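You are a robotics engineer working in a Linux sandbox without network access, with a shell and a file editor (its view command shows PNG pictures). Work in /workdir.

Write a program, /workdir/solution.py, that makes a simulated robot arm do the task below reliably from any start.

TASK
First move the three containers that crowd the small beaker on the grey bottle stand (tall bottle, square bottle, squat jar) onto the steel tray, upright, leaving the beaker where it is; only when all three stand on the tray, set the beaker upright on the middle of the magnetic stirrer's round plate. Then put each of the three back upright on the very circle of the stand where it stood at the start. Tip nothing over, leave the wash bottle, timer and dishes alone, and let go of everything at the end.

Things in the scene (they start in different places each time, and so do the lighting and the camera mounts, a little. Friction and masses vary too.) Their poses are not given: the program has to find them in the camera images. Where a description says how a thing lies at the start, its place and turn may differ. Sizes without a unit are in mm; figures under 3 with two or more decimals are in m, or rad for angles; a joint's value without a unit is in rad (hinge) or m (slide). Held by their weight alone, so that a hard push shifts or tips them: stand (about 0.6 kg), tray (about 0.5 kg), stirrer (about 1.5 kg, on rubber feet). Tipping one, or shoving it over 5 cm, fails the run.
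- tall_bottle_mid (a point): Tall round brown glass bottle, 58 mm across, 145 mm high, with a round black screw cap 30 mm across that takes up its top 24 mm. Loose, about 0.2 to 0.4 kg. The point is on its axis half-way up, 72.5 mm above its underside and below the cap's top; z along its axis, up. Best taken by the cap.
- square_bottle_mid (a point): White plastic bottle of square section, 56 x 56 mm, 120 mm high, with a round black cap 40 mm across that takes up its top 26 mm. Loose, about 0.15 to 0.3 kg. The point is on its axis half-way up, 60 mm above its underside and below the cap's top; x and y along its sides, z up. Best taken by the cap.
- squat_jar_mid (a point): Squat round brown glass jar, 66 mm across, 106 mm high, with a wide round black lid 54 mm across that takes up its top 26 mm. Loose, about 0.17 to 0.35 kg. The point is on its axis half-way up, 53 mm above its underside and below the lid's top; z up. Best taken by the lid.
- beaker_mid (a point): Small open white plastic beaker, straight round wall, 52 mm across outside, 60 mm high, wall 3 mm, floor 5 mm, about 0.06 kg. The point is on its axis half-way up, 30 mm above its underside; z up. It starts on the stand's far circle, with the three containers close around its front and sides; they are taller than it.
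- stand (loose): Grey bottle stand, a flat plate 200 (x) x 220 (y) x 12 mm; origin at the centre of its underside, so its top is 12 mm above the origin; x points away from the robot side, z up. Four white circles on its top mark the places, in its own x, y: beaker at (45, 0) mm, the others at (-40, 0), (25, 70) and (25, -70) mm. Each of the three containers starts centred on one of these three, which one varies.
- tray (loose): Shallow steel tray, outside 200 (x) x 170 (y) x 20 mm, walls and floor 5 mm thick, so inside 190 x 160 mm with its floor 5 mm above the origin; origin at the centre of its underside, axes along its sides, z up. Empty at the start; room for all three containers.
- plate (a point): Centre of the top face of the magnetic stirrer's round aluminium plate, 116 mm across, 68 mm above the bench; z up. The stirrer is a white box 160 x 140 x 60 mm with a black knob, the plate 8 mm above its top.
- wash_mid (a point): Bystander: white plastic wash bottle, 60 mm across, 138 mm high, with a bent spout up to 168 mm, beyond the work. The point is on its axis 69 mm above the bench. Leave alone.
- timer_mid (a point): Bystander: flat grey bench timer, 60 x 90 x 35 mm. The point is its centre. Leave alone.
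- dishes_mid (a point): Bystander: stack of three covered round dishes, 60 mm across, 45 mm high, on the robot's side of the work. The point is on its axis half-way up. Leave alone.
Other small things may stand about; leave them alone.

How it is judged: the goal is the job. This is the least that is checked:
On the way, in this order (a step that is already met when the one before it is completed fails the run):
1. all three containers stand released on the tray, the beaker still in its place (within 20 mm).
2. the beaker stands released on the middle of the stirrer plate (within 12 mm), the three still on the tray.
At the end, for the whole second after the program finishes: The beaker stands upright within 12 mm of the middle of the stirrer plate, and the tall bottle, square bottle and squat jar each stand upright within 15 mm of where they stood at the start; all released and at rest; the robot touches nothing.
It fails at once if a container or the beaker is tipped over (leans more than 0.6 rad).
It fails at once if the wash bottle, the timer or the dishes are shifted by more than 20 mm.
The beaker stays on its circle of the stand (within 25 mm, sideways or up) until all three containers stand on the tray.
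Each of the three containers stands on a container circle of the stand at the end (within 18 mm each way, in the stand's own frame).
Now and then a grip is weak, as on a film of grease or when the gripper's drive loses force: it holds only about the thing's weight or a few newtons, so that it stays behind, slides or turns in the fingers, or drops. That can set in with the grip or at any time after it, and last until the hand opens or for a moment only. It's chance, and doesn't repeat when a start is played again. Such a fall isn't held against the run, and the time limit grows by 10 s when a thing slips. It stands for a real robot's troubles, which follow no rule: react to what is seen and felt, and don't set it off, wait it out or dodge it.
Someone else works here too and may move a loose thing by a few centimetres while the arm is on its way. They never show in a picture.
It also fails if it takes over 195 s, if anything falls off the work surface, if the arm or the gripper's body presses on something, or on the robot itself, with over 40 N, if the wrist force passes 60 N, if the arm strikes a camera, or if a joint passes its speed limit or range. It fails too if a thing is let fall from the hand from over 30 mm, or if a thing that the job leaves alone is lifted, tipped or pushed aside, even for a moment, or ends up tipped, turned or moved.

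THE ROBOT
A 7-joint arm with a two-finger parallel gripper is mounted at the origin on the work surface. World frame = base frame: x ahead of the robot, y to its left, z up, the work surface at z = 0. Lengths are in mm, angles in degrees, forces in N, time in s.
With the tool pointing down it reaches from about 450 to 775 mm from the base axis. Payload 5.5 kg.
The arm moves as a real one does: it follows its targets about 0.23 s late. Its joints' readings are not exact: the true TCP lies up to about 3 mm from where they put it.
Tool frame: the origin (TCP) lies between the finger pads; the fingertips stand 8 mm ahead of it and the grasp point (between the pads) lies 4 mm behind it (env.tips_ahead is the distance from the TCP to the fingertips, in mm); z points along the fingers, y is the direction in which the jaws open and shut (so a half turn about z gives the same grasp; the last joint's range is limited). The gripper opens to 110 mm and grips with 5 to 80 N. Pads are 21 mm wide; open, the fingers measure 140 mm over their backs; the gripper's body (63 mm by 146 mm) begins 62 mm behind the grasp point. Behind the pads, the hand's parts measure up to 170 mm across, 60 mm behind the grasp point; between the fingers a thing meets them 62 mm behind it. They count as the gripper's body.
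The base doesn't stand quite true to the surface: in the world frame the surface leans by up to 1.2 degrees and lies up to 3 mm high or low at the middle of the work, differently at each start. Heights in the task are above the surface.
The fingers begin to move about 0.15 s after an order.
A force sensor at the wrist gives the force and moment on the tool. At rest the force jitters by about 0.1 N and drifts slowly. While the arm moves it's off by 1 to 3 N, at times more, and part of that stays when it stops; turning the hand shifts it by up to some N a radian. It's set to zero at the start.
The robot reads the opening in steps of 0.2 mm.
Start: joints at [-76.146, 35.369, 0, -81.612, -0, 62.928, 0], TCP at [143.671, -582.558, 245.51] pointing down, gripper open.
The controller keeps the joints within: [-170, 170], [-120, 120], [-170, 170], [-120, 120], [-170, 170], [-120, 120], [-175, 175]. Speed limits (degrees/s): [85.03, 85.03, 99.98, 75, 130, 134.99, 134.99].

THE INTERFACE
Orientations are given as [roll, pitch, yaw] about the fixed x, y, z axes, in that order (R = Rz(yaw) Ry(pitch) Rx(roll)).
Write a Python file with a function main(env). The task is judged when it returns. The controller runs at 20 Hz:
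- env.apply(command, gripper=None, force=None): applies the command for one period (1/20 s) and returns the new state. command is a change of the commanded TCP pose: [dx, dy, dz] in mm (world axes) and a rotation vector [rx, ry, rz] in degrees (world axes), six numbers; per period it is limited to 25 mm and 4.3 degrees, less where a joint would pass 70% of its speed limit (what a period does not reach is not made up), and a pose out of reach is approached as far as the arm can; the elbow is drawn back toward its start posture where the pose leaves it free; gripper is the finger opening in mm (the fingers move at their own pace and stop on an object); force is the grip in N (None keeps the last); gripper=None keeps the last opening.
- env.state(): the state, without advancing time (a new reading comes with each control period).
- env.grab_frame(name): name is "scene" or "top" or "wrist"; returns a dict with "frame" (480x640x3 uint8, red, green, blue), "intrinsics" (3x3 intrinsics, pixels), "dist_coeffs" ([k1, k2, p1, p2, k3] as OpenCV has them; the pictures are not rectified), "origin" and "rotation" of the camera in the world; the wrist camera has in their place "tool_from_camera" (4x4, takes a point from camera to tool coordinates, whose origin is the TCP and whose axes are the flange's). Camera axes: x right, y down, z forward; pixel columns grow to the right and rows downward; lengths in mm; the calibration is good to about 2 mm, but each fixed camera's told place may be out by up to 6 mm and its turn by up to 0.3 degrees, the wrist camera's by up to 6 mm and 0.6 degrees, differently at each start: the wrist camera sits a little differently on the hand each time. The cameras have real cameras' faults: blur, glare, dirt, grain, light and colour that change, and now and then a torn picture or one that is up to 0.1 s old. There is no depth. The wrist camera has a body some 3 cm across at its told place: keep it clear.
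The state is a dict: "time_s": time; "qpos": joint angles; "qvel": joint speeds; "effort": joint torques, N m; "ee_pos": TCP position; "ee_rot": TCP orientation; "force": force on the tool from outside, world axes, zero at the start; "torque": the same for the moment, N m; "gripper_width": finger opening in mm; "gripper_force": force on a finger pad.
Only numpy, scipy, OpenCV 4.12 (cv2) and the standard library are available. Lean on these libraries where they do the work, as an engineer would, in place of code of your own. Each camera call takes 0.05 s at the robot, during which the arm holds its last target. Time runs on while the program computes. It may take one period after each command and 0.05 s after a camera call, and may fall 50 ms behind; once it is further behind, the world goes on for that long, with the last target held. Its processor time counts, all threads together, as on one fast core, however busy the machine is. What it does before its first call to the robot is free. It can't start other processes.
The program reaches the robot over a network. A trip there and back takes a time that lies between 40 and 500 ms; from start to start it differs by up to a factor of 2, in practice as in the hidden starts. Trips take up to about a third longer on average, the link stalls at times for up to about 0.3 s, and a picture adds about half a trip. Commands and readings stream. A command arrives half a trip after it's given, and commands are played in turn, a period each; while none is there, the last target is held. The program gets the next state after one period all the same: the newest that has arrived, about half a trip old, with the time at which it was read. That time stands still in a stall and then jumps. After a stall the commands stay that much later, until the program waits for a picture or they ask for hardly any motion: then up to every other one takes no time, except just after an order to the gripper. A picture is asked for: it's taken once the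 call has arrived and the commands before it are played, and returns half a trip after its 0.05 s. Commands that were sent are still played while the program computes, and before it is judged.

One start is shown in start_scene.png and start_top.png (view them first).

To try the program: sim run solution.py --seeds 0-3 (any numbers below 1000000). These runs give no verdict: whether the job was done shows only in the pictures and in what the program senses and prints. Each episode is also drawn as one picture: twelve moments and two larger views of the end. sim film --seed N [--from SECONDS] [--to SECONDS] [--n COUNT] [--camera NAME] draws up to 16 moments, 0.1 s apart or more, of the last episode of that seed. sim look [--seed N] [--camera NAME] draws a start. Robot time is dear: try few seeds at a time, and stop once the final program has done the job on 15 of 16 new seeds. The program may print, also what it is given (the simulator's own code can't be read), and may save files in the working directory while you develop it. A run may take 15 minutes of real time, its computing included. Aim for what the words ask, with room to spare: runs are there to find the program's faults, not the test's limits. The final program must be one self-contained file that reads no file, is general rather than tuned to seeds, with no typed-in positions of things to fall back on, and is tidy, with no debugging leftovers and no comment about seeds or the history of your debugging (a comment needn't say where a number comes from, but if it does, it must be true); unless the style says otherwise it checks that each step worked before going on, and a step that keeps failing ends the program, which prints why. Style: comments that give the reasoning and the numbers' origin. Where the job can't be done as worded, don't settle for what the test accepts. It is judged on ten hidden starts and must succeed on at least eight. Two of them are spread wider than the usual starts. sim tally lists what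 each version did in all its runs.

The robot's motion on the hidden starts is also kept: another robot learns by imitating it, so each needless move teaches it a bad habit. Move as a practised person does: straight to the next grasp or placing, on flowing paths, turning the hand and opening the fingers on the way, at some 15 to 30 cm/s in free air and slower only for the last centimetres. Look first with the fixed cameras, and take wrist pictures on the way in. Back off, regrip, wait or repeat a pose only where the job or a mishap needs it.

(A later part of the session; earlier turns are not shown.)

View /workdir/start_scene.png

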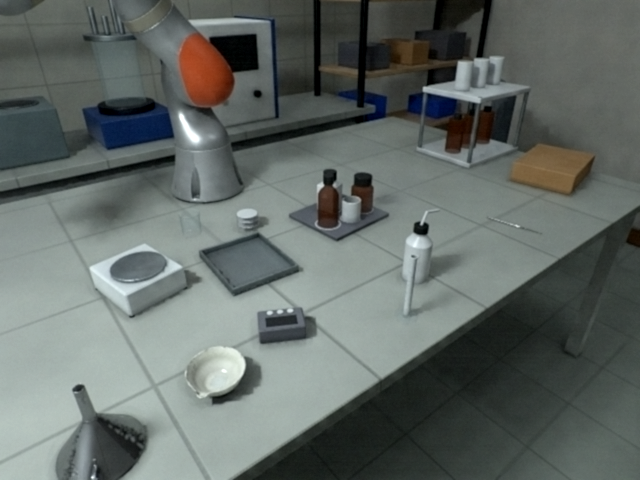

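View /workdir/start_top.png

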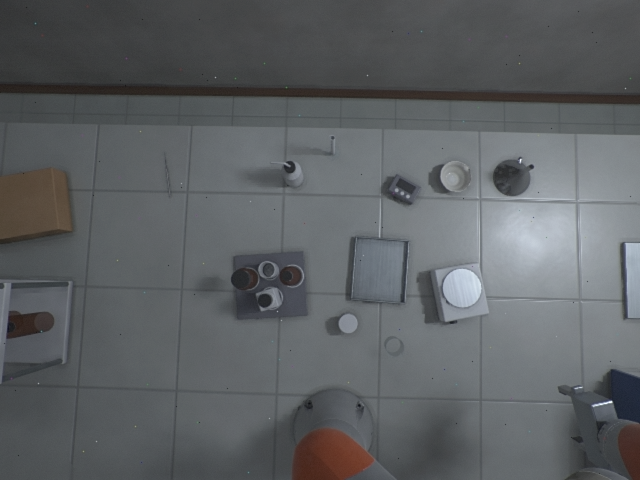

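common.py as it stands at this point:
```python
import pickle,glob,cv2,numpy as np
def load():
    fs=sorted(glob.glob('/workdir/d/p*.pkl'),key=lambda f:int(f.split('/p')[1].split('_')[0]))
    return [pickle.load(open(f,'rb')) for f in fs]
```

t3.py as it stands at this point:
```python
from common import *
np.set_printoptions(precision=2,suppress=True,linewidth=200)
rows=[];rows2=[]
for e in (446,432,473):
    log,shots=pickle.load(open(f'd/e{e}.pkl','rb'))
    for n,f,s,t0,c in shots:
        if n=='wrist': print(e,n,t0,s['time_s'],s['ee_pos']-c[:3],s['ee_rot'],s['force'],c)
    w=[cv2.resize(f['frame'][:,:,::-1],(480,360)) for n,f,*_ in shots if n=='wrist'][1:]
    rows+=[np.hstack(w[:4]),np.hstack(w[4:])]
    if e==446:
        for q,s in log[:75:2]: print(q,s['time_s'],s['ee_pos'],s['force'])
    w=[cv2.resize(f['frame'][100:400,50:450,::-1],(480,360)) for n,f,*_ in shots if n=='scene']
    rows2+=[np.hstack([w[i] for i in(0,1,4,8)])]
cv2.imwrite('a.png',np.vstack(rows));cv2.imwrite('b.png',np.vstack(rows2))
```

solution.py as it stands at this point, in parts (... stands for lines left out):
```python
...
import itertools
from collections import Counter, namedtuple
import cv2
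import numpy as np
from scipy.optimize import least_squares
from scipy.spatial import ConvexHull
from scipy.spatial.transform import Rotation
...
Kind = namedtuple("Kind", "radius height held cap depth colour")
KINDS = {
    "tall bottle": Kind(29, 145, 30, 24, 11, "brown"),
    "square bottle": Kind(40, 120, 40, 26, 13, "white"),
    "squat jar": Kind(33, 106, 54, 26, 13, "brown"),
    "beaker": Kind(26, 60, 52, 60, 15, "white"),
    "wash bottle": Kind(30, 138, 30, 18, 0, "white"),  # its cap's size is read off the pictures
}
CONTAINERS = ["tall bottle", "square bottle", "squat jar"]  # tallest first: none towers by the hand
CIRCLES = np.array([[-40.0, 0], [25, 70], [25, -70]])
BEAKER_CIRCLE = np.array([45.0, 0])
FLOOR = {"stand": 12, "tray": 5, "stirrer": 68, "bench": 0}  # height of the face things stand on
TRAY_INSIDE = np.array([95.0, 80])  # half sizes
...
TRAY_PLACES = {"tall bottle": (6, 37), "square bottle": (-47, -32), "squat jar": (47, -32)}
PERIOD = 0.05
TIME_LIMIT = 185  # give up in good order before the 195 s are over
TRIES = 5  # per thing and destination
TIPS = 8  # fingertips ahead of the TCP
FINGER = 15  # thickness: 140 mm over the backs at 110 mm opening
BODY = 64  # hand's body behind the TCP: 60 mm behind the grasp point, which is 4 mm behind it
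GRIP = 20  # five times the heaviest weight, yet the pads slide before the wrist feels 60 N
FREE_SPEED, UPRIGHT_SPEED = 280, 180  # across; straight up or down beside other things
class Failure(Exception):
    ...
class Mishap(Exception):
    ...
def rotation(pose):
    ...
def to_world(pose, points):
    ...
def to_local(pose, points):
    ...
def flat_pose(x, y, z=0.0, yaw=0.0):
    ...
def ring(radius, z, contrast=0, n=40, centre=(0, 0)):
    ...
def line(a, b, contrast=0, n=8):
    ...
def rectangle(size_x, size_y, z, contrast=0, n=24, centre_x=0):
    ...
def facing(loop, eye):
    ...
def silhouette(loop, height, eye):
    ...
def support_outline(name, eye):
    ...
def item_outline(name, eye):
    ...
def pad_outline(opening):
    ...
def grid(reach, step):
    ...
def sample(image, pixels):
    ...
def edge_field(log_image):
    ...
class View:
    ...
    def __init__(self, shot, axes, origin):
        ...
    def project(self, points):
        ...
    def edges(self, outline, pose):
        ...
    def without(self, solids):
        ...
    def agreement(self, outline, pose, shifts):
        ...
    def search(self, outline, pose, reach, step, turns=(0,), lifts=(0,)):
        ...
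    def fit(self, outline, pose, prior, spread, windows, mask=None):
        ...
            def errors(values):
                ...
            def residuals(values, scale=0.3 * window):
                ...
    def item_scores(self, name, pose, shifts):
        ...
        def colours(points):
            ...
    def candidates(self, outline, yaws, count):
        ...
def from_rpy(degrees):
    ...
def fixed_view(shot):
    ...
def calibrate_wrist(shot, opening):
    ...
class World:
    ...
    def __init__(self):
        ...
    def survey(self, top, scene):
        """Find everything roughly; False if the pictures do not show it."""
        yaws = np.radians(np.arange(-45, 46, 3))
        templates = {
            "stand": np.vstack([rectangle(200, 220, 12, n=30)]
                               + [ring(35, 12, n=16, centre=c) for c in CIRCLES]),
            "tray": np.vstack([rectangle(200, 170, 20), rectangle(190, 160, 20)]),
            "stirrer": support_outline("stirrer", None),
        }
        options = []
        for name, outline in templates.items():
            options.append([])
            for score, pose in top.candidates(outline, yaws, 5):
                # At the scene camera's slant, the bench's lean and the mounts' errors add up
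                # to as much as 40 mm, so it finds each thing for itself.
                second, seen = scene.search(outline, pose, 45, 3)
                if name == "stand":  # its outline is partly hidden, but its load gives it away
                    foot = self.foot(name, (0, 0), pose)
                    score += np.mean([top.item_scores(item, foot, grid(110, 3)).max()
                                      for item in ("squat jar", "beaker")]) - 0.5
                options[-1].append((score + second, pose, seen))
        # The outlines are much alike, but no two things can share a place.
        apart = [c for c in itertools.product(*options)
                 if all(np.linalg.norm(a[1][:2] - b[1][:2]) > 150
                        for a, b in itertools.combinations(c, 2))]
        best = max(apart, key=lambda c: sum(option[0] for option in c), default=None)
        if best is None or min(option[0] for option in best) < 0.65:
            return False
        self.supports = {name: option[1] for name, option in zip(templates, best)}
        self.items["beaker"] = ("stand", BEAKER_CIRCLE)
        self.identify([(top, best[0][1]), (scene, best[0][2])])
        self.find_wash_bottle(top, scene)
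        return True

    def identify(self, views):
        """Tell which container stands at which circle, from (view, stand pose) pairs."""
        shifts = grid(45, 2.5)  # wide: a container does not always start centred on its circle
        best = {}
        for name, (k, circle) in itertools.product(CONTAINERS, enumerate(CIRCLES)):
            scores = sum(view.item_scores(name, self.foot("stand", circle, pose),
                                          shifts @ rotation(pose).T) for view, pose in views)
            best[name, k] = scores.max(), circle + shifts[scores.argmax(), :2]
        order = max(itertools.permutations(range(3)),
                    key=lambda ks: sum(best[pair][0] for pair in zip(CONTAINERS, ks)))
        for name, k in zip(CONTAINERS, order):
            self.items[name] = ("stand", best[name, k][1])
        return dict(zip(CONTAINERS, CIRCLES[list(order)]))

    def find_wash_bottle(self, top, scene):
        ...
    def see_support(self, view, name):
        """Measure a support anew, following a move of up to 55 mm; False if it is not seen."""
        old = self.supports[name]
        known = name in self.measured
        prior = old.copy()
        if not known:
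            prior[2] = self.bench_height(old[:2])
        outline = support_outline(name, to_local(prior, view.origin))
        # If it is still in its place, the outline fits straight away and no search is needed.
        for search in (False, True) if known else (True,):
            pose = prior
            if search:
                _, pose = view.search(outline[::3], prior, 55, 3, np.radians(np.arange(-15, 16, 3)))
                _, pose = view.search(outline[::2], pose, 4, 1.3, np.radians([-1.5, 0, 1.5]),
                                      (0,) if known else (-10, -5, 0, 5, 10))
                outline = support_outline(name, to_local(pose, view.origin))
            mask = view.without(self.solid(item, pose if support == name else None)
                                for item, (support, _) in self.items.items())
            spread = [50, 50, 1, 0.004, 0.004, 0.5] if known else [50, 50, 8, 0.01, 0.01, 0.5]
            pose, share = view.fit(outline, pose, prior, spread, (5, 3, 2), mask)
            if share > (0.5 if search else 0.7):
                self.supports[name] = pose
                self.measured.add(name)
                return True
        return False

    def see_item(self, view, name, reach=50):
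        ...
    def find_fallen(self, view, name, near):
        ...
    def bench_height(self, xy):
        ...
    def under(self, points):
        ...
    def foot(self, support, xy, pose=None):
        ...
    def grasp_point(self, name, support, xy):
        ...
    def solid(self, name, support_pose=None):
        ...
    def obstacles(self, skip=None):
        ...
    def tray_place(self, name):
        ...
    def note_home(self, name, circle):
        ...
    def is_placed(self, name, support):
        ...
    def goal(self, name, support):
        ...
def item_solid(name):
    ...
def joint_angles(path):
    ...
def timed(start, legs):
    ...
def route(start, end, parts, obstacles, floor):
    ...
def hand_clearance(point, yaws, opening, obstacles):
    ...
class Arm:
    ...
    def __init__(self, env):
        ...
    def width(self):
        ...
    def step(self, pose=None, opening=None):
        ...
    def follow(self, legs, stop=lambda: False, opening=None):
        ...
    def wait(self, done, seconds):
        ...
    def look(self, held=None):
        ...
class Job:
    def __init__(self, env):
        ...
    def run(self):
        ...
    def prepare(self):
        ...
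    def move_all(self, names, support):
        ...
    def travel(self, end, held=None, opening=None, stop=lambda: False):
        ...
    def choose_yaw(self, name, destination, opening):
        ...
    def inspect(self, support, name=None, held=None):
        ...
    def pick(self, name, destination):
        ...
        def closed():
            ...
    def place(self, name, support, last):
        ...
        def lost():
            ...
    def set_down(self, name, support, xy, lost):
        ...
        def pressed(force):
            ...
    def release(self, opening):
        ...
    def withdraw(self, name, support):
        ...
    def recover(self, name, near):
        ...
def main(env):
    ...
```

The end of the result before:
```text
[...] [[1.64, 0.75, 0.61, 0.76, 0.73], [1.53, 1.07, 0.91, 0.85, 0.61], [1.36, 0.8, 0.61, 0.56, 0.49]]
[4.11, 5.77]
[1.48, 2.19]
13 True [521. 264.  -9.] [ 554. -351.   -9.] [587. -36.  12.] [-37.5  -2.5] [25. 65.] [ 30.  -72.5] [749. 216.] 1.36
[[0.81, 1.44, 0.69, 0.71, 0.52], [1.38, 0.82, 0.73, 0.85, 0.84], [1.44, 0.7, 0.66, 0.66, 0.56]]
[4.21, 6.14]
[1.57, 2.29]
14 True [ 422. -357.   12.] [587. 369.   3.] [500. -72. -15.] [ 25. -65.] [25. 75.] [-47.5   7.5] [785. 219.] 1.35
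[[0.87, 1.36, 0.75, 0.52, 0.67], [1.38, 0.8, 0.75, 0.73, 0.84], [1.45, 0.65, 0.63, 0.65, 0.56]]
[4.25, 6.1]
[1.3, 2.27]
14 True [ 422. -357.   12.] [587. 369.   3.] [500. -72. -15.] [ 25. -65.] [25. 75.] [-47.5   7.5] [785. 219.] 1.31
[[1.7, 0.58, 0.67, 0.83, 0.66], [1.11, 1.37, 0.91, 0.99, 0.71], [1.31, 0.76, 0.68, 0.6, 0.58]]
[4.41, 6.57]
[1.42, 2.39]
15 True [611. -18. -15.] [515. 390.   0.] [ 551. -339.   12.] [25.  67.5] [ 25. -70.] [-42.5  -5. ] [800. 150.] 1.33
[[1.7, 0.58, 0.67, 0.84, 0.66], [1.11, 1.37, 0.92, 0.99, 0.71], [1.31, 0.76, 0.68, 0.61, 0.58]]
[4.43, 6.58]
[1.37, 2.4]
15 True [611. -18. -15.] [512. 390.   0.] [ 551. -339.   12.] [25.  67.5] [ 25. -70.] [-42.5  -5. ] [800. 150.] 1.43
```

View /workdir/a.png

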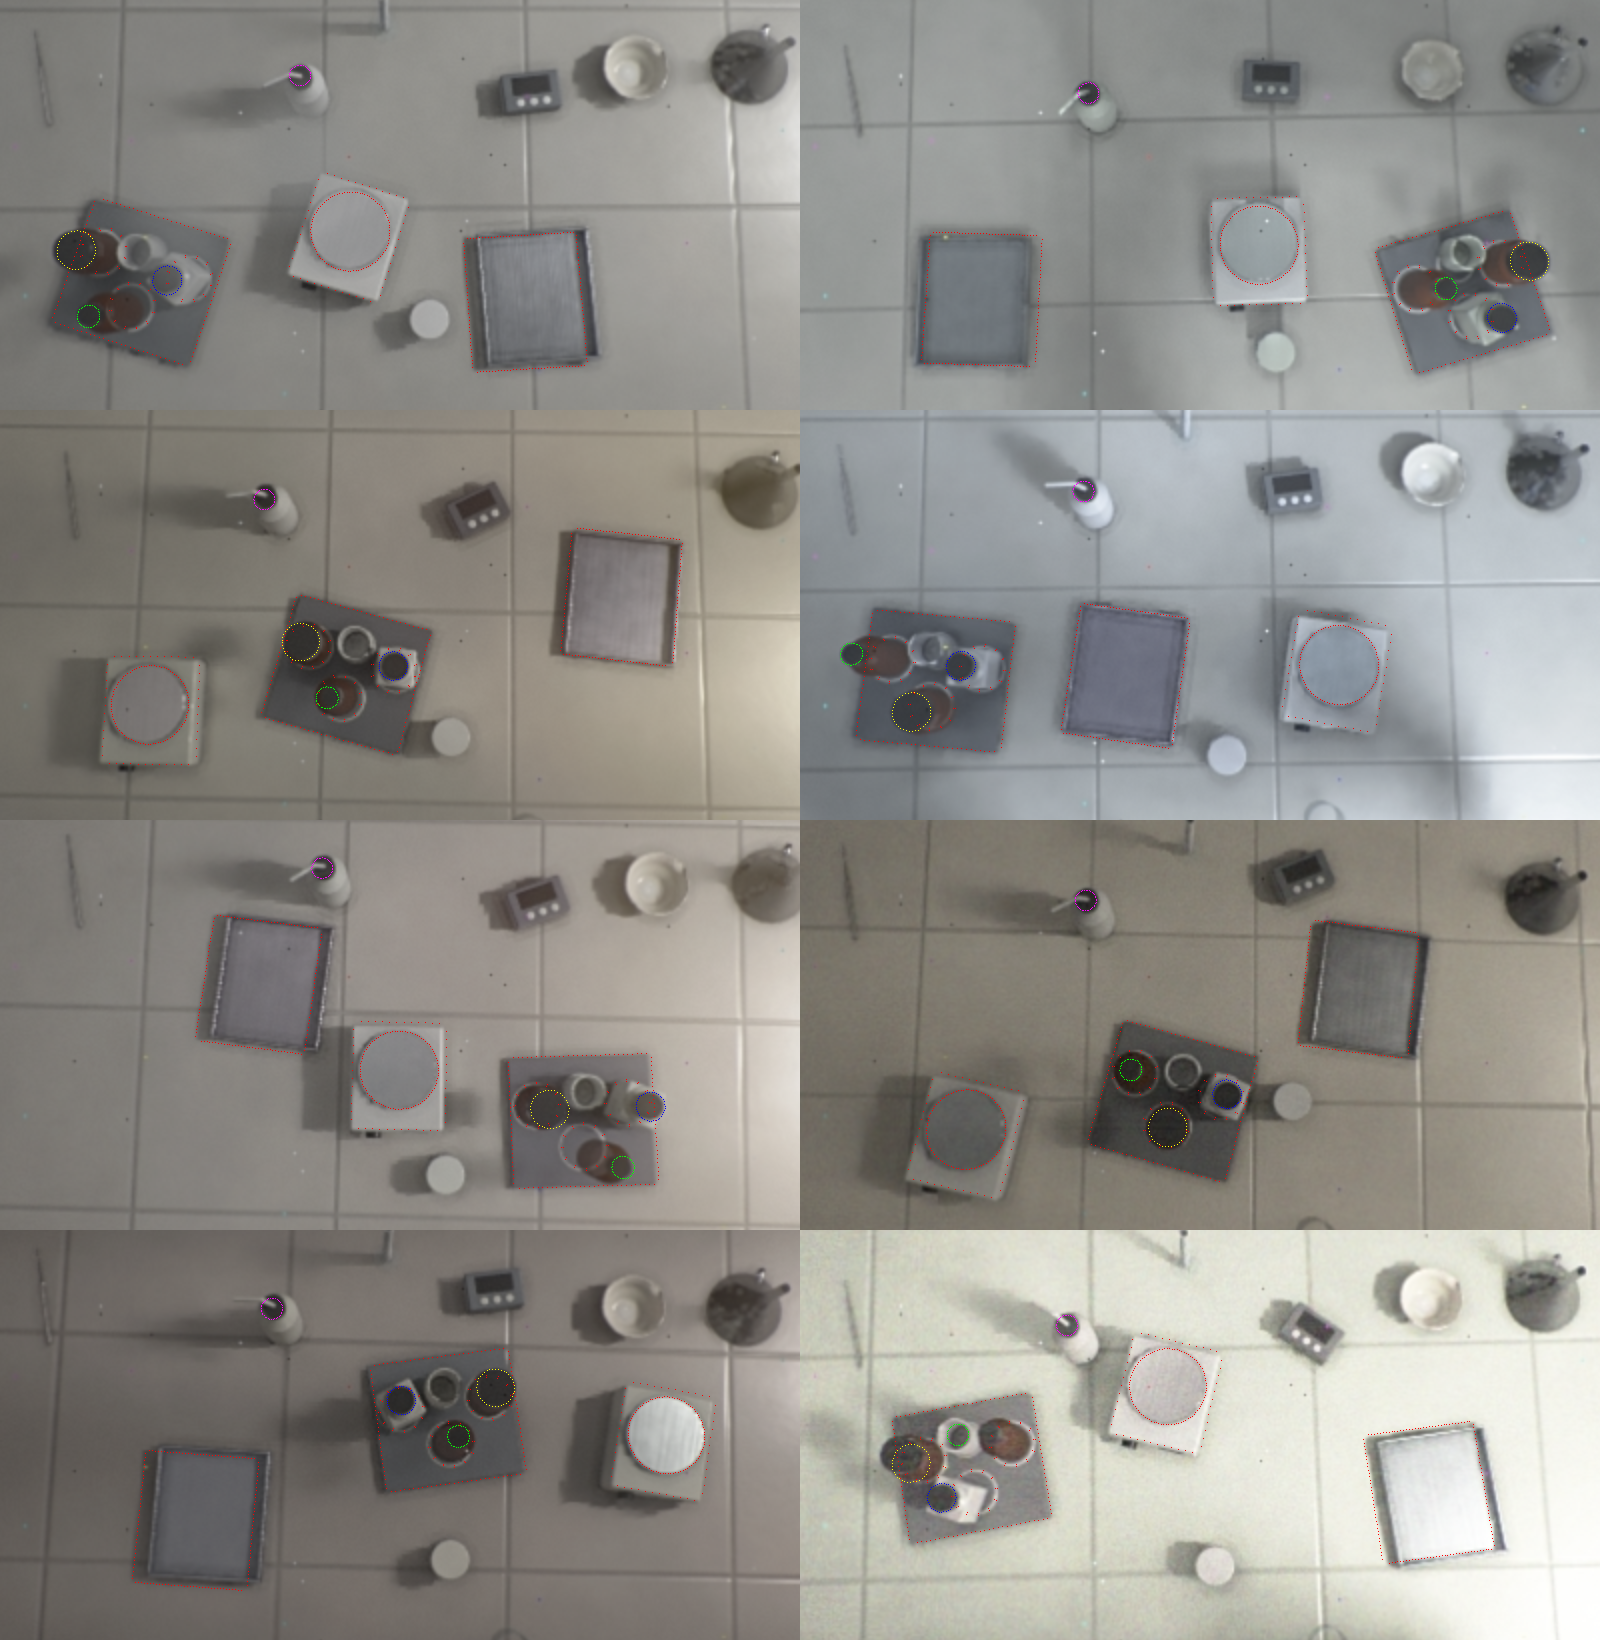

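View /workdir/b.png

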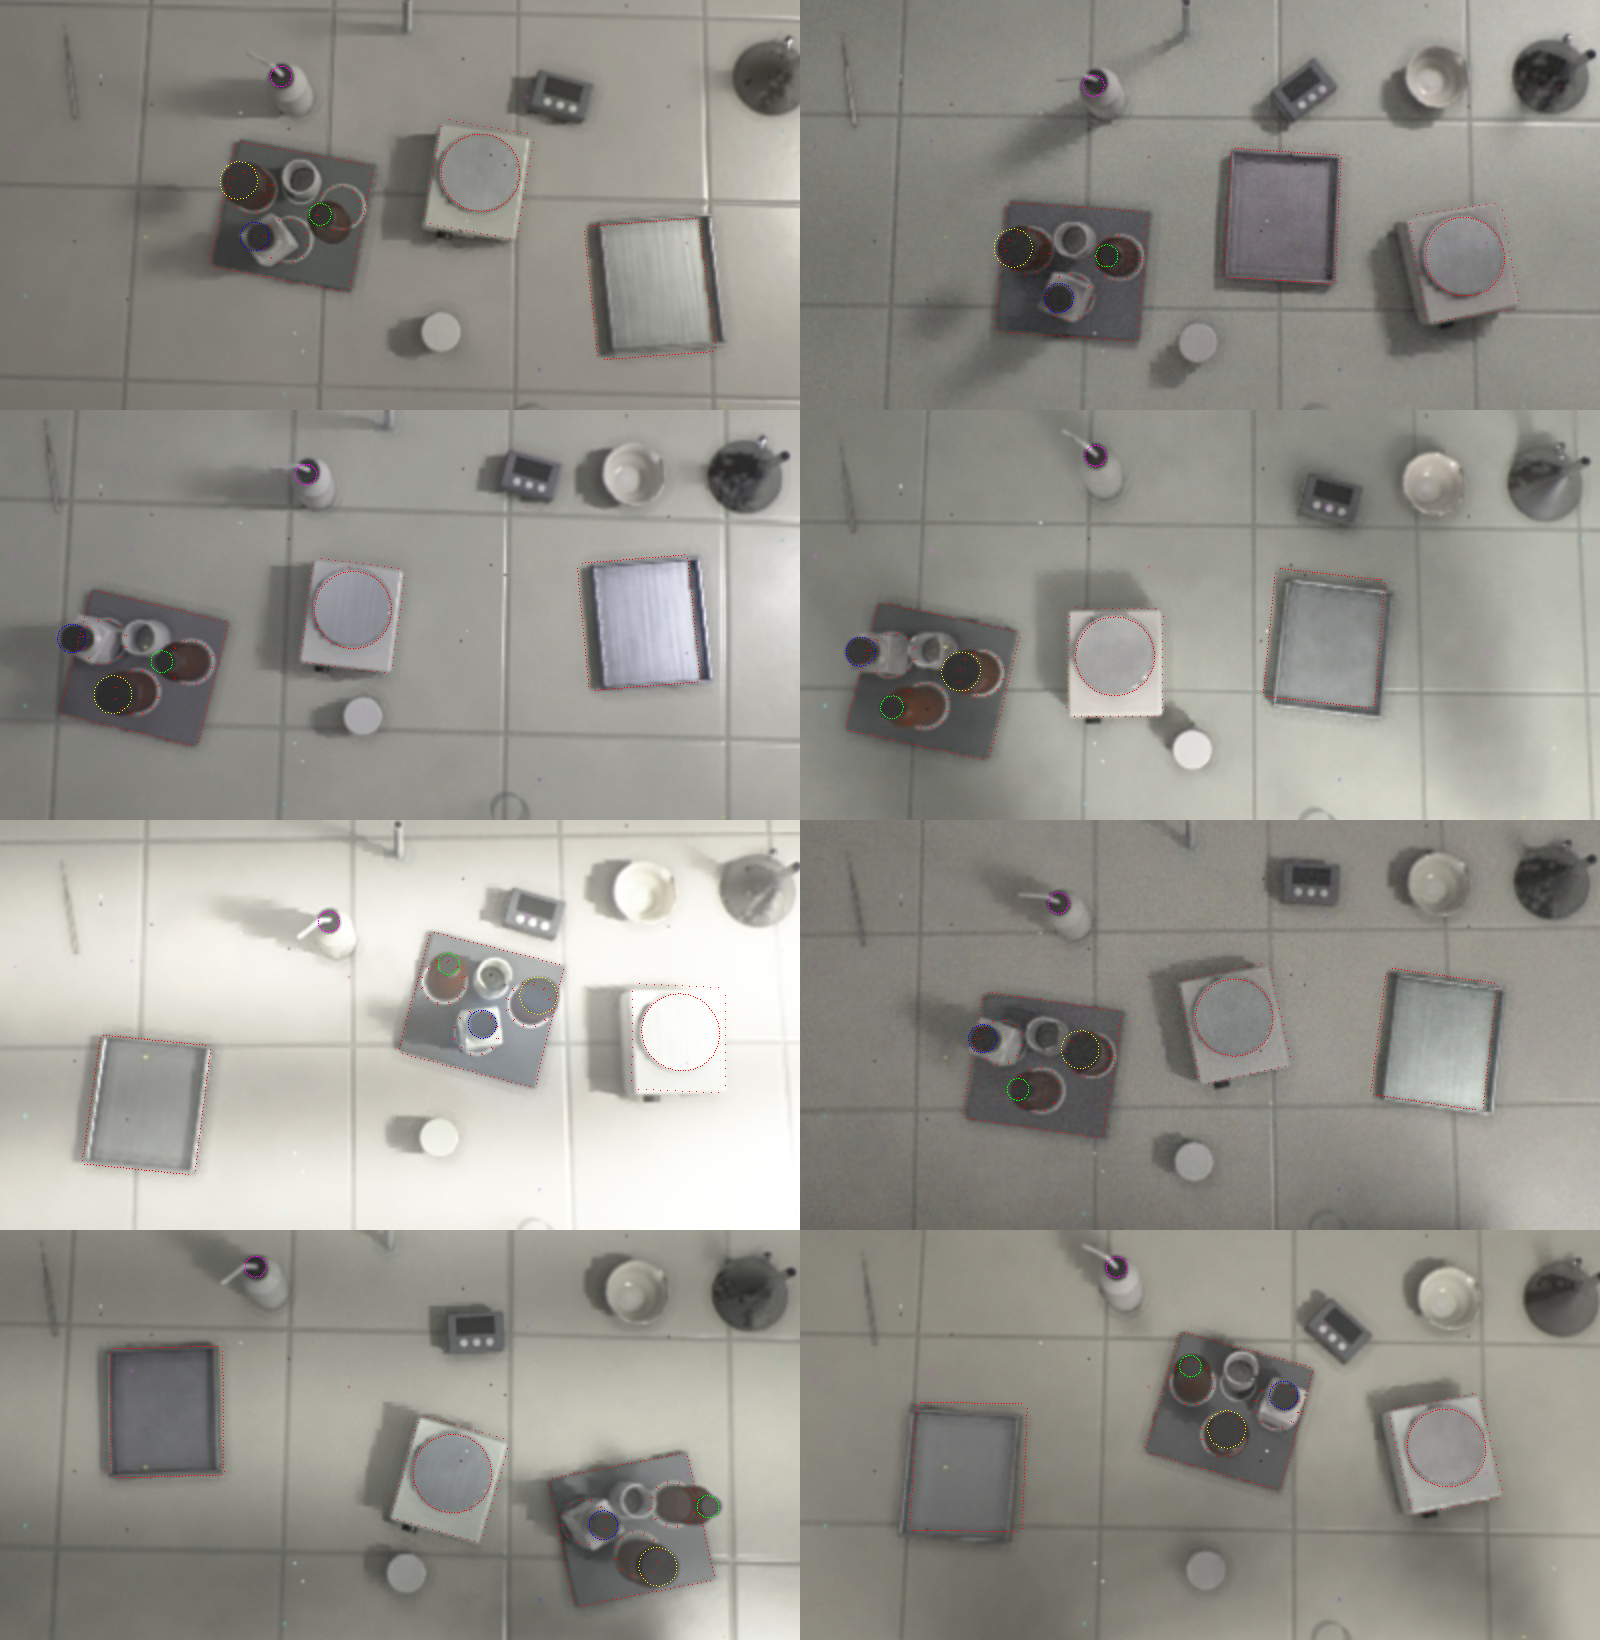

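```bash
cd /workdir; python3 - <<'E'
s=open('solution.py').read()
a=s.index('        yaws = np.radians(np.arange(-45, 46, 3))');b=s.index('    def identify(')
s=s[:a]+'''        yaws = np.radians(np.arange(-36, 37, 4))
        templates = {
            "stand": np.vstack([rectangle(200, 220, 12, n=30)]
                               + [ring(35, 12, n=16, centre=c) for c in CIRCLES]),
            "tray": rectangle(200, 170, 20, n=30),
            "stirrer": support_outline("stirrer", None),
        }
        options = []
        for name, outline in templates.items():
            # At the scene camera's slant, the bench's lean and the mounts' errors add up to as
            # much as 40 mm, so each camera looks for itself round what the other proposes.
            pairs = [(found, scene.search(outline[::2], found[1], 45, 3))
                     for found in top.candidates(outline, yaws, 5)]
            if name != "stand":  # bright things can drown in the glare from above
                pairs += [(top.search(outline[::2], found[1], 45, 3), found)
                          for found in scene.candidates(outline, yaws, 3)]
            options.append([])
            for (above, top_pose), (aside, scene_pose) in pairs:
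                score = above + aside
                if name == "stand":  # its outline is partly hidden, but its load gives it away
                    foot = self.foot(name, (0, 0), top_pose)
                    score += np.mean([top.item_scores(item, foot, grid(110, 4)).max()
                                      for item in ("squat jar", "beaker")]) - 0.5
                options[-1].append((score, top_pose if above > 0.35 else scene_pose, scene_pose))
        # The outlines are much alike, but no two things can share a place.
        apart = [c for c in itertools.product(*options)
                 if all(np.hypot(*(a[1] - b[1])[:2]) > 150 for a, b in itertools.combinations(c, 2))]
        best = max(apart, key=lambda c: sum(option[0] for option in c), default=None)
        print([np.round(sorted(float(o[0]) for o in oo)[::-1][:4],2).tolist() for oo in options]) #DBG
        if best is None or min(option[0] for option in best) < 0.85:
            return False

        def sharpen(view, name, pose):
            """The coarse match takes a shadow's edge as gladly as the thing's; the fit does not."""
            outline = support_outline(name, to_local(pose, view.origin))
            return view.fit(outline, pose, pose, [30, 30, 0, 0, 0, 0.1], (8, 4, 2))[0]

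        self.supports = {"stand": sharpen(top, "stand", best[0][1]),
                         "tray": sharpen(top, "tray", best[1][1]), "stirrer": best[2][1]}
        self.items["beaker"] = ("stand", BEAKER_CIRCLE)
        self.identify([(top, self.supports["stand"]), (scene, sharpen(scene, "stand", best[0][2]))])
        self.find_wash_bottle(top, scene)
        return True

'''+s[b:]
s=s.replace('''            best[name, k] = scores.max(), circle + shifts[scores.argmax(), :2]
''','''            places = circle + shifts[:, :2]
            # The shade inside the beaker can pass for a cap.
            scores[np.linalg.norm(places - BEAKER_CIRCLE, axis=1) < 45] = -1
            best[name, k] = scores.max(), places[scores.argmax()]
''')
s=s.replace('''        for name, k in zip(CONTAINERS, order):
''','''        print(np.round(sorted(float(sum(best[pair][0] for pair in zip(CONTAINERS, ks))) for ks in itertools.permutations(range(3)))[-2:],2).tolist()) #DBG
        for name, k in zip(CONTAINERS, order):
''')
s=s.replace("view.search(outline[::3], prior, 55, 3, np","view.search(outline[::3], prior, 66, 3, np").replace("up to 55 mm;","up to 66 mm;")
open('solution.py','w').write(s)
E
OMP_NUM_THREADS=1 python3 t5.py | tail -n +18 | paste - - - | cut -c1-290; sed -i '/#DBG/d' solution.py
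cat > t7.py <<'E'
from common import *
import solution as S, time
from solution import *
np.set_printoptions(precision=1,suppress=True,linewidth=200)
cv2.setNumThreads(1)
ofit=View.fit
def fit(self,*a,**k):
    r=ofit(self,*a,**k); print('%.2f'%r[1],end=' '); return r
View.fit=fit
class E:
    def state(s): return s.s
    def apply(s,*a,**k): return s.s
    def grab_frame(s,n): return s.f
for e in (446,432,473):
    log,shots=pickle.load(open(f'd/e{e}.pkl','rb'))
    W=[x for x in shots if x[0]=='wrist']
    env=E();env.s=W[0][2];arm=Arm(env);arm.mount=calibrate_wrist(W[0][1],arm.width)
    for k in range(1,9):
        w=World();w.survey(fixed_view(shots[0][1]),fixed_view(shots[1][1]));print('|',end='')
        env.s,env.f=W[k][2],W[k][1]
        n='stand' if k<5 else 'tray' if k<7 else 'stirrer'
        p0=w.supports[n].copy()
        t0=time.time();v=arm.look();t1=time.time();ok=w.see_support(v,n);t2=time.time();p=w.supports[n]
        r=[]
        if k<5:
            w.identify([(v,p)]); r=[(w.see_item(v,i),w.items[i][1]) for i in w.items]
        print(n,ok,p[:3],np.degrees(p[3:]),(p-p0)[:2],*[x for y in r for x in y],np.array([t1-t0,t2-t1,time.time()-t2])*1000)
E
OMP_NUM_THREADS=1 python3 t7.py
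```

View /workdir/a.png

```text
[[1.18, 0.82, 0.75, 0.73], [1.64, 1.6, 1.17, 1.01], [1.26, 1.18, 0.76, 0.7]]	[4.25, 6.14]	0 True [472.  399.6 -16.9] [ 441.  -186.     4.5] [542.  75. -16.] [-50.    7.5] [ 22.5 -70. ] [22.5 75. ] [758. 141.] 1.35
[[1.2, 0.83, 0.74, 0.72], [1.64, 1.59, 1.16, 1.0], [1.26, 1.18, 0.81, 0.72]]	[4.29, 6.17]	0 True [471.8 399.5 -16.8] [ 440.6 -186.     4.2] [542.  75. -16.] [-50.    7.5] [ 22.5 -70. ] [25. 70.] [758. 141.] 1.32
[[1.63, 0.88, 0.72, 0.49], [1.36, 1.33, 1.04, 0.93], [1.37, 1.32, 0.66, 0.62]]	[4.28, 6.17]	1 True [ 438.7 -388.6   15.9] [442.7 366.5  -1.2] [515. -69.   0.] [27.5 67.5] [-37.5   0. ] [ 25. -70.] [734. 174.] 1.27
[[1.63, 0.87, 0.7, 0.48], [1.36, 1.33, 0.98, 0.93], [1.38, 1.32, 0.64, 0.63]]	[4.29, 6.16]	1 True [ 438.7 -388.6   15.8] [442.6 366.3  -1.1] [515. -69.   0.] [27.5 67.5] [-37.5   0. ] [ 25. -70.] [734. 174.] 1.36
[[1.75, 0.92, 0.84, 0.65], [1.71, 1.64, 1.03, 1.02], [1.48, 1.46, 0.74, 0.68]]	[4.7, 6.77]	2 True [493.7 102.6 -15. ] [ 617.2 -310.1   -6.1] [443. 393.   0.] [-40.    7.5] [ 27.5 -70. ] [27.5 70. ] [740. 219.] 1.31
[[1.73, 0.91, 0.83, 0.68], [1.7, 1.64, 1.25, 1.03], [1.46, 1.45, 0.74, 0.66]]	[4.74, 6.82]	2 True [493.8 102.5 -15.1] [ 617.2 -310.    -6.1] [443. 393.   0.] [-40.    7.5] [ 27.5 -70. ] [27.5 70. ] [740. 219.] 1.34
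[[1.34, 0.74, 0.73, 0.62], [1.44, 1.4, 1.02, 0.95], [1.11, 1.1, 0.73, 0.59]]	[4.44, 6.53]	3 True [480.  416.2  -7.5] [488.8 123.5  -8.3] [ 491. -198.  -12.] [25.  67.5] [ 25.  -72.5] [-45. -10.] [740. 168.] 1.32
[[1.33, 0.72, 0.72, 0.61], [1.45, 1.39, 1.02, 0.95], [1.11, 1.1, 0.72, 0.57]]	[4.35, 6.37]	3 True [479.6 416.4  -7.6] [489.  123.6  -8.1] [ 491. -198.    0.] [27.5 67.5] [ 25.  -72.5] [-45. -10.] [740. 168.] 1.26
[[1.57, 0.88, 0.81, 0.79], [1.42, 1.35, 1.07, 1.06], [1.52, 1.44, 0.7, 0.66]]	[3.81, 4.91]	4 True [ 421.1 -253.1    2.8] [627.3 251.5  -5.6] [491.  27.   0.] [-57.5 -17.5] [ 25. -70.] [30. 65.] [776. 144.] 1.27
[[1.57, 0.89, 0.82, 0.79], [1.43, 1.36, 1.07, 1.06], [1.51, 1.44, 0.7, 0.65]]	[3.78, 4.9]	4 True [ 421.  -253.2    2.9] [627.3 251.5  -5.7] [491.  27.   0.] [-57.5 -17.5] [ 25. -70.] [30. 65.] [776. 144.] 1.3
[[1.7, 0.87, 0.76, 0.72], [1.72, 1.65, 1.13, 1.08], [1.44, 1.41, 0.73, 0.66]]	[4.69, 6.82]	5 True [469.2  40.6 -13.9] [ 651.  -249.8   -8. ] [422. 345. -12.] [25.  67.5] [ 27.5 -72.5] [-37.5  -2.5] [752. 171.] 1.36
[[1.7, 0.85, 0.76, 0.71], [1.72, 1.64, 1.14, 1.1], [1.45, 1.41, 0.73, 0.7]]	[4.71, 6.86]	5 True [469.1  40.8 -13.9] [ 650.9 -249.8   -8. ] [422. 345. -12.] [25.  67.5] [ 27.5 -72.5] [-37.5  -2.5] [752. 171.] 1.25
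[[1.64, 0.93, 0.83, 0.71], [1.51, 1.49, 1.26, 0.92], [1.56, 1.43, 0.79, 0.66]]	[4.53, 6.45]	6 True [608.7 -78.7   8.8] [446.6 305.7  -2.4] [ 587. -405.   -8.] [-37.5   0. ] [25.  72.5] [ 30.  -67.5] [746. 183.] 1.35
[[1.64, 1.05, 0.95, 0.77], [1.51, 1.49, 1.27, 0.92], [1.55, 1.41, 0.79, 0.65]]	[4.4, 6.3]	6 True [609.5 -78.8   9.2] [446.4 305.9  -2.2] [ 587. -405.   -8.] [-37.5   0. ] [25.  72.5] [ 27.5 -67.5] [746. 183.] 1.36
[[1.51, 1.0, 0.78, 0.75], [1.69, 1.66, 0.96, 0.93], [1.34, 1.26, 0.75, 0.74]]	[4.11, 5.64]	7 True [550.6 369.4   9.2] [ 490.  -350.8    7.5] [662.  60. -16.] [ 25. -70.] [-50.   12.5] [20. 65.] [743. 198.] 1.33
[[1.51, 0.97, 0.77, 0.75], [1.69, 1.66, 0.95, 0.93], [1.34, 1.26, 0.74, 0.74]]	[4.18, 5.64]	7 True [550.7 369.4   9.2] [ 490.2 -350.8    7.6] [662.  60. -16.] [ 27.5 -70. ] [-50.   12.5] [20. 65.] [746. 198.] 1.36
[[1.7, 0.99, 0.83, 0.81], [1.66, 1.63, 1.21, 1.21], [1.33, 1.26, 0.71, 0.68]]	[4.63, 6.79]	8 True [562.2 190.1  -9.1] [ 471.1 -366.1    5.6] [626. -93.  -4.] [ -5. -65.] [-50.  20.] [25. 65.] [746. 198.] 1.39
[[1.7, 1.0, 0.83, 0.82], [1.66, 1.63, 1.21, 1.21], [1.34, 1.27, 0.71, 0.68]]	[4.65, 6.84]	8 True [562.2 190.5  -9. ] [ 471.2 -366.3    5.7] [626. -93.  -4.] [ -5. -65.] [-50.  20.] [25. 65.] [746. 198.] 1.44
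[[1.7, 0.91, 0.84, 0.83], [1.62, 1.61, 1.19, 1.07], [1.2, 1.16, 0.74, 0.72]]	[4.45, 5.98]	9 True [484.5 196.9  -4.1] [ 554.7 -111.6   -1.9] [ 512. -393.   12.] [ 25. -70.] [-40.   -2.5] [25. 65.] [746. 153.] 1.37
[[1.72, 0.93, 0.85, 0.64], [1.62, 1.61, 1.19, 1.12], [1.18, 1.17, 0.74, 0.71]]	[4.53, 6.07]	9 True [484.3 193.5  -4.1] [ 554.7 -111.7   -1.9] [ 512. -393.    8.] [ 25.  -67.5] [-40.   -2.5] [25.  67.5] [749. 153.] 1.26
[[1.48, 0.96, 0.83, 0.81], [1.73, 1.69, 1.35, 1.17], [1.49, 1.47, 0.73, 0.72]]	[5.22, 7.05]	10 True [469.  395.9 -12.1] [ 554.3 -383.     5.2] [563.  69.  -4.] [ 25.  -67.5] [25.  72.5] [-40.   -2.5] [752. 138.] 1.18
[[1.47, 0.95, 0.83, 0.82], [1.73, 1.69, 1.35, 1.17], [1.49, 1.42, 0.75, 0.72]]	[5.23, 7.04]	10 True [467.5 396.5 -12.8] [ 554.2 -383.2    5. ] [563.  69.  -4.] [ 27.5 -67.5] [25.  72.5] [-37.5  -2.5] [752. 138.] 1.18
[[1.62, 0.89, 0.82, 0.74], [1.54, 1.49, 1.32, 1.07], [1.4, 1.39, 0.74, 0.67]]	[4.25, 6.14]	11 True [479.5 415.7 -11.3] [ 537.2 -197.9   -6.5] [515. 132.   0.] [-40.   -2.5] [25.  67.5] [ 27.5 -70. ] [797. 159.] 1.24
[[1.61, 0.9, 0.82, 0.77], [1.54, 1.49, 1.31, 1.07], [1.4, 1.39, 0.74, 0.66]]	[4.25, 6.17]	11 True [479.5 415.6 -11.2] [ 537.4 -197.9   -6.6] [515. 132.   0.] [-40.   -2.5] [25.  67.5] [ 27.5 -70. ] [797. 159.] 1.25
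[[1.68, 1.01, 0.8, 0.75], [1.49, 1.48, 1.15, 1.06], [1.21, 1.06, 0.73, 0.68]]	[4.24, 6.13]	12 True [ 605.3 -106.1  -16.2] [461.1 426.9  -5.9] [ 560. -396.    0.] [27.5 70. ] [-37.5   0. ] [ 27.5 -70. ] [716. 126.] 1.26
[[1.7, 1.06, 0.98, 0.78], [1.45, 1.45, 1.05, 1.02], [1.1, 0.71, 0.67, 0.61]]	[4.47, 6.34]	12 True [ 606.  -105.5  -16. ] [461.  426.8  -5.9] [ 566. -399.    0.] [27.5 70. ] [-37.5   0. ] [ 27.5 -70. ] [716. 126.] 1.2
[[1.64, 0.98, 0.79, 0.74], [1.66, 1.64, 1.14, 1.14], [1.38, 1.37, 0.79, 0.67]]	[4.47, 6.75]	13 True [519.4 259.3  -8.7] [ 551.5 -360.6   -8.4] [587. -36.  12.] [-37.5  -2.5] [27.5 67.5] [ 27.5 -72.5] [749. 216.] 1.2
[[1.66, 0.8, 0.75, 0.73], [1.65, 1.64, 1.15, 1.14], [1.38, 1.37, 0.8, 0.66]]	[4.4, 6.7]	13 True [519.9 260.3  -8.4] [ 551.4 -360.5   -8.4] [587. -36.  12.] [-37.5  -2.5] [27.5 67.5] [ 27.5 -72.5] [749. 216.] 1.14
[[1.44, 0.82, 0.71, 0.7], [1.49, 1.43, 0.92, 0.91], [1.5, 1.42, 0.73, 0.71]]	[3.85, 5.79]	14 True [ 424.6 -357.2   13.4] [592.2 368.7   4.2] [500. -72. -16.] [ 22.5 -70. ] [25.  72.5] [-50.   5.] [785. 219.] 1.13
[[1.37, 0.87, 0.76, 0.68], [1.49, 1.43, 0.91, 0.88], [1.5, 1.42, 0.76, 0.66]]	[3.74, 5.84]	14 True [ 424.5 -357.2   13.3] [592.2 368.7   4.1] [500. -72. -16.] [ 22.5 -70. ] [25.  72.5] [-50.   5.] [785. 219.] 1.22
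[[1.72, 0.83, 0.68, 0.67], [1.34, 1.34, 1.18, 1.1], [1.43, 1.31, 0.76, 0.72]]	[4.35, 6.56]	15 True [609.2 -18.7 -15.8] [502.  398.4  -2.2] [ 551. -339.   12.] [25.  67.5] [ 27.5 -72.5] [-40.   -7.5] [800. 150.] 1.34
[[1.72, 0.84, 0.68, 0.67], [1.35, 1.34, 1.18, 1.11], [1.42, 1.31, 0.76, 0.73]]	[4.41, 6.6]	15 True [609.3 -18.6 -15.8] [501.3 398.5  -2.1] [ 551. -339.   12.] [25.  67.5] [ 27.5 -72.5] [-40.   -7.5] [800. 150.] 1.39
0.90 0.61 0.74 0.57 |0.75 0.66 0.72 0.58 0.62 stand True [ 424.4 -246.9   -7.8] [ 0.2 -0.   2.4] [3.3 6.1] True [42.8 -2.3] True [-59.8 -20.4] True [ 20.4 -72.7] True [22.8 67. ] [10.  61.3 57.9]
0.61 0.74 0.57 |0.67 0.84 0.64 0.61 0.67 stand True [ 424.  -250.1   -9.4] [ 0.2 -0.2  2.2] [2.9 2.9] True [43.1 -0.1] True [-58.7 -19. ] True [ 21.2 -70.7] True [22.8 69.5] [12.6 63.6 67.5]
0.61 0.74 0.57 |0.75 0.90 0.57 0.57 0.72 stand True [ 423.6 -248.8  -10.5] [ 0.3 -0.   2.3] [2.5 4.2] True [42.9 -1.6] True [-59.9 -20.7] True [ 21.  -72.6] True [22.2 68.7] [11.6 71.1 65.9]
0.61 0.74 0.57 |0.78 0.95 0.54 0.54 0.84 stand True [ 423.3 -249.1  -10.6] [ 0.5 -0.   2.2] [2.2 3.9] True [43.  -1.4] True [-60.1 -20.1] True [ 21.  -72.2] True [21.9 69.2] [10.8 71.7 70.9]
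0.61 0.74 0.57 |0.94 tray True [615.2 261.2  -7.7] [ 0.3 -1.4 -6.5] [-12.    9.6] [ 9.9 53.7  0. ]
0.61 0.74 0.57 |0.90 tray True [615.2 260.1  -7.7] [ 0.7 -1.5 -6.5] [-12.    8.4] [12.6 54.1  0. ]
0.61 0.74 0.57 |0.78 stirrer True [493.5  37.   -3.3] [ 0.   0.1 -0.1] [ 2.5 10. ] [12.  57.3  0. ]
0.61 0.74 0.57 |0.90 stirrer True [491.   36.3  -8.9] [-0.1  0.3 -0.4] [0.  9.3] [13.  60.8  0. ]
0.87 0.73 0.73 0.71 |0.85 0.79 0.77 0.57 0.59 stand True [563.7 194.8   5.1] [ 0.1  0.  -9.5] [1.8 4.3] True [51.9 -7.8] True [ -6.1 -64.5] True [-48.3  17.2] True [26. 66.] [18.7 65.4 67. ]
0.73 0.73 0.71 |0.85 0.81 0.67 0.61 0.59 stand True [564.3 193.9   2.9] [ 0.2  0.  -9.6] [2.3 3.4] True [51.9 -7.3] True [ -6.5 -64.2] True [-49.2  19.4] True [25.2 67.7] [10.9 64.4 68.1]
0.73 0.73 0.71 |0.87 0.44 0.88 0.57 0.55 0.55 stand True [564.6 193.8   1.9] [ 0.5 -0.1 -9.6] [2.6 3.3] True [52.1 -7.3] True [ -7.2 -64.9] True [-48.6  19.8] True [24.9 67.4] [10.7 62.  83.4]
0.73 0.73 0.71 |0.80 0.45 0.89 0.52 0.53 0.63 stand True [564.7 193.6   1.5] [ 0.4 -0.3 -9.6] [2.8 3.2] True [52.4 -7.3] True [ -5.6 -64.9] True [-49.9  19.6] True [25.2 67.7] [11.1 69.  85.3]
0.73 0.73 0.71 |0.88 tray True [ 474.4 -377.1   -8.1] [0.3 0.2 5.3] [  3.1 -11.1] [10.1 50.   0. ]
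0.73 0.73 0.71 |0.80 tray True [ 482.  -367.7    0.6] [ 1.2 -0.2  5. ] [10.7 -1.7] [11.3 49.9  0. ]
0.73 0.73 0.71 |0.78 stirrer True [627.  -87.   -2.9] [ 0.2 -0.  -7.7] [1. 6.] [ 9.5 44.4  0. ]
0.73 0.73 0.71 |0.73 stirrer True [627.5 -87.7  -2.5] [ 0.1 -0.1 -7.1] [1.5 5.3] [12.2 52.7  0. ]
0.98 0.80 0.67 0.55 |0.75 0.51 0.57 0.45 0.45 0.67 stand True [549.5 376.8   8.4] [-0.2  0.2  9.4] [-1.1  7.4] True [40.2 -3.4] True [ 21.9 -70.5] False [-50.   12.5] True [24.  63.4] [10.  59.3 79.1]
0.80 0.67 0.55 |0.77 0.49 0.49 0.56 0.47 0.47 0.63 stand True [549.6 376.1   5.5] [-0.1  0.4  9.2] [-1.   6.7] False [45.  0.] True [ 21.3 -71.4] False [-50.   12.5] True [23.3 63.7] [ 10.8  70.  115.5]
0.80 0.67 0.55 |0.75 0.49 0.49 0.43 0.43 0.53 0.52 stand True [549.4 375.4   3.6] [-0.1  0.7  9.2] [-1.2  6. ] False [45.  0.] False [ 22.5 -70. ] True [-49.5  13.9] True [22.3 63.8] [ 11.7  68.3 117.5]
0.80 0.67 0.55 |0.74 0.76 0.61 0.47 0.47 0.55 stand True [546.7 372.8  -2.9] [0.1 0.7 9. ] [-3.8  3.4] True [43.3 -1.4] True [ 22.9 -71.9] False [-50.  15.] True [23.4 68.1] [12.1 65.3 84.5]
0.80 0.67 0.55 |0.95 tray True [ 481.8 -366.4  -14.9] [-0.9  0.5  6.6] [ -8.  -15.7] [10.5 51.5  0. ]
0.80 0.67 0.55 |0.96 tray True [ 469.2 -376.3  -12. ] [-0.7  0.6  6.8] [-20.6 -25.5] [14.3 64.3  0. ]
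0.80 0.67 0.55 |0.65 stirrer True [663.4  57.7   6.8] [  0.   -0.4 -15.3] [ 1.4 -2.3] [12.1 61.6  0. ]
0.80 0.67 0.55 |0.85 stirrer True [659.1  60.3  -4.9] [ -0.    0.6 -15.2] [-2.9  0.3] [14.7 68.9  0. ]
```

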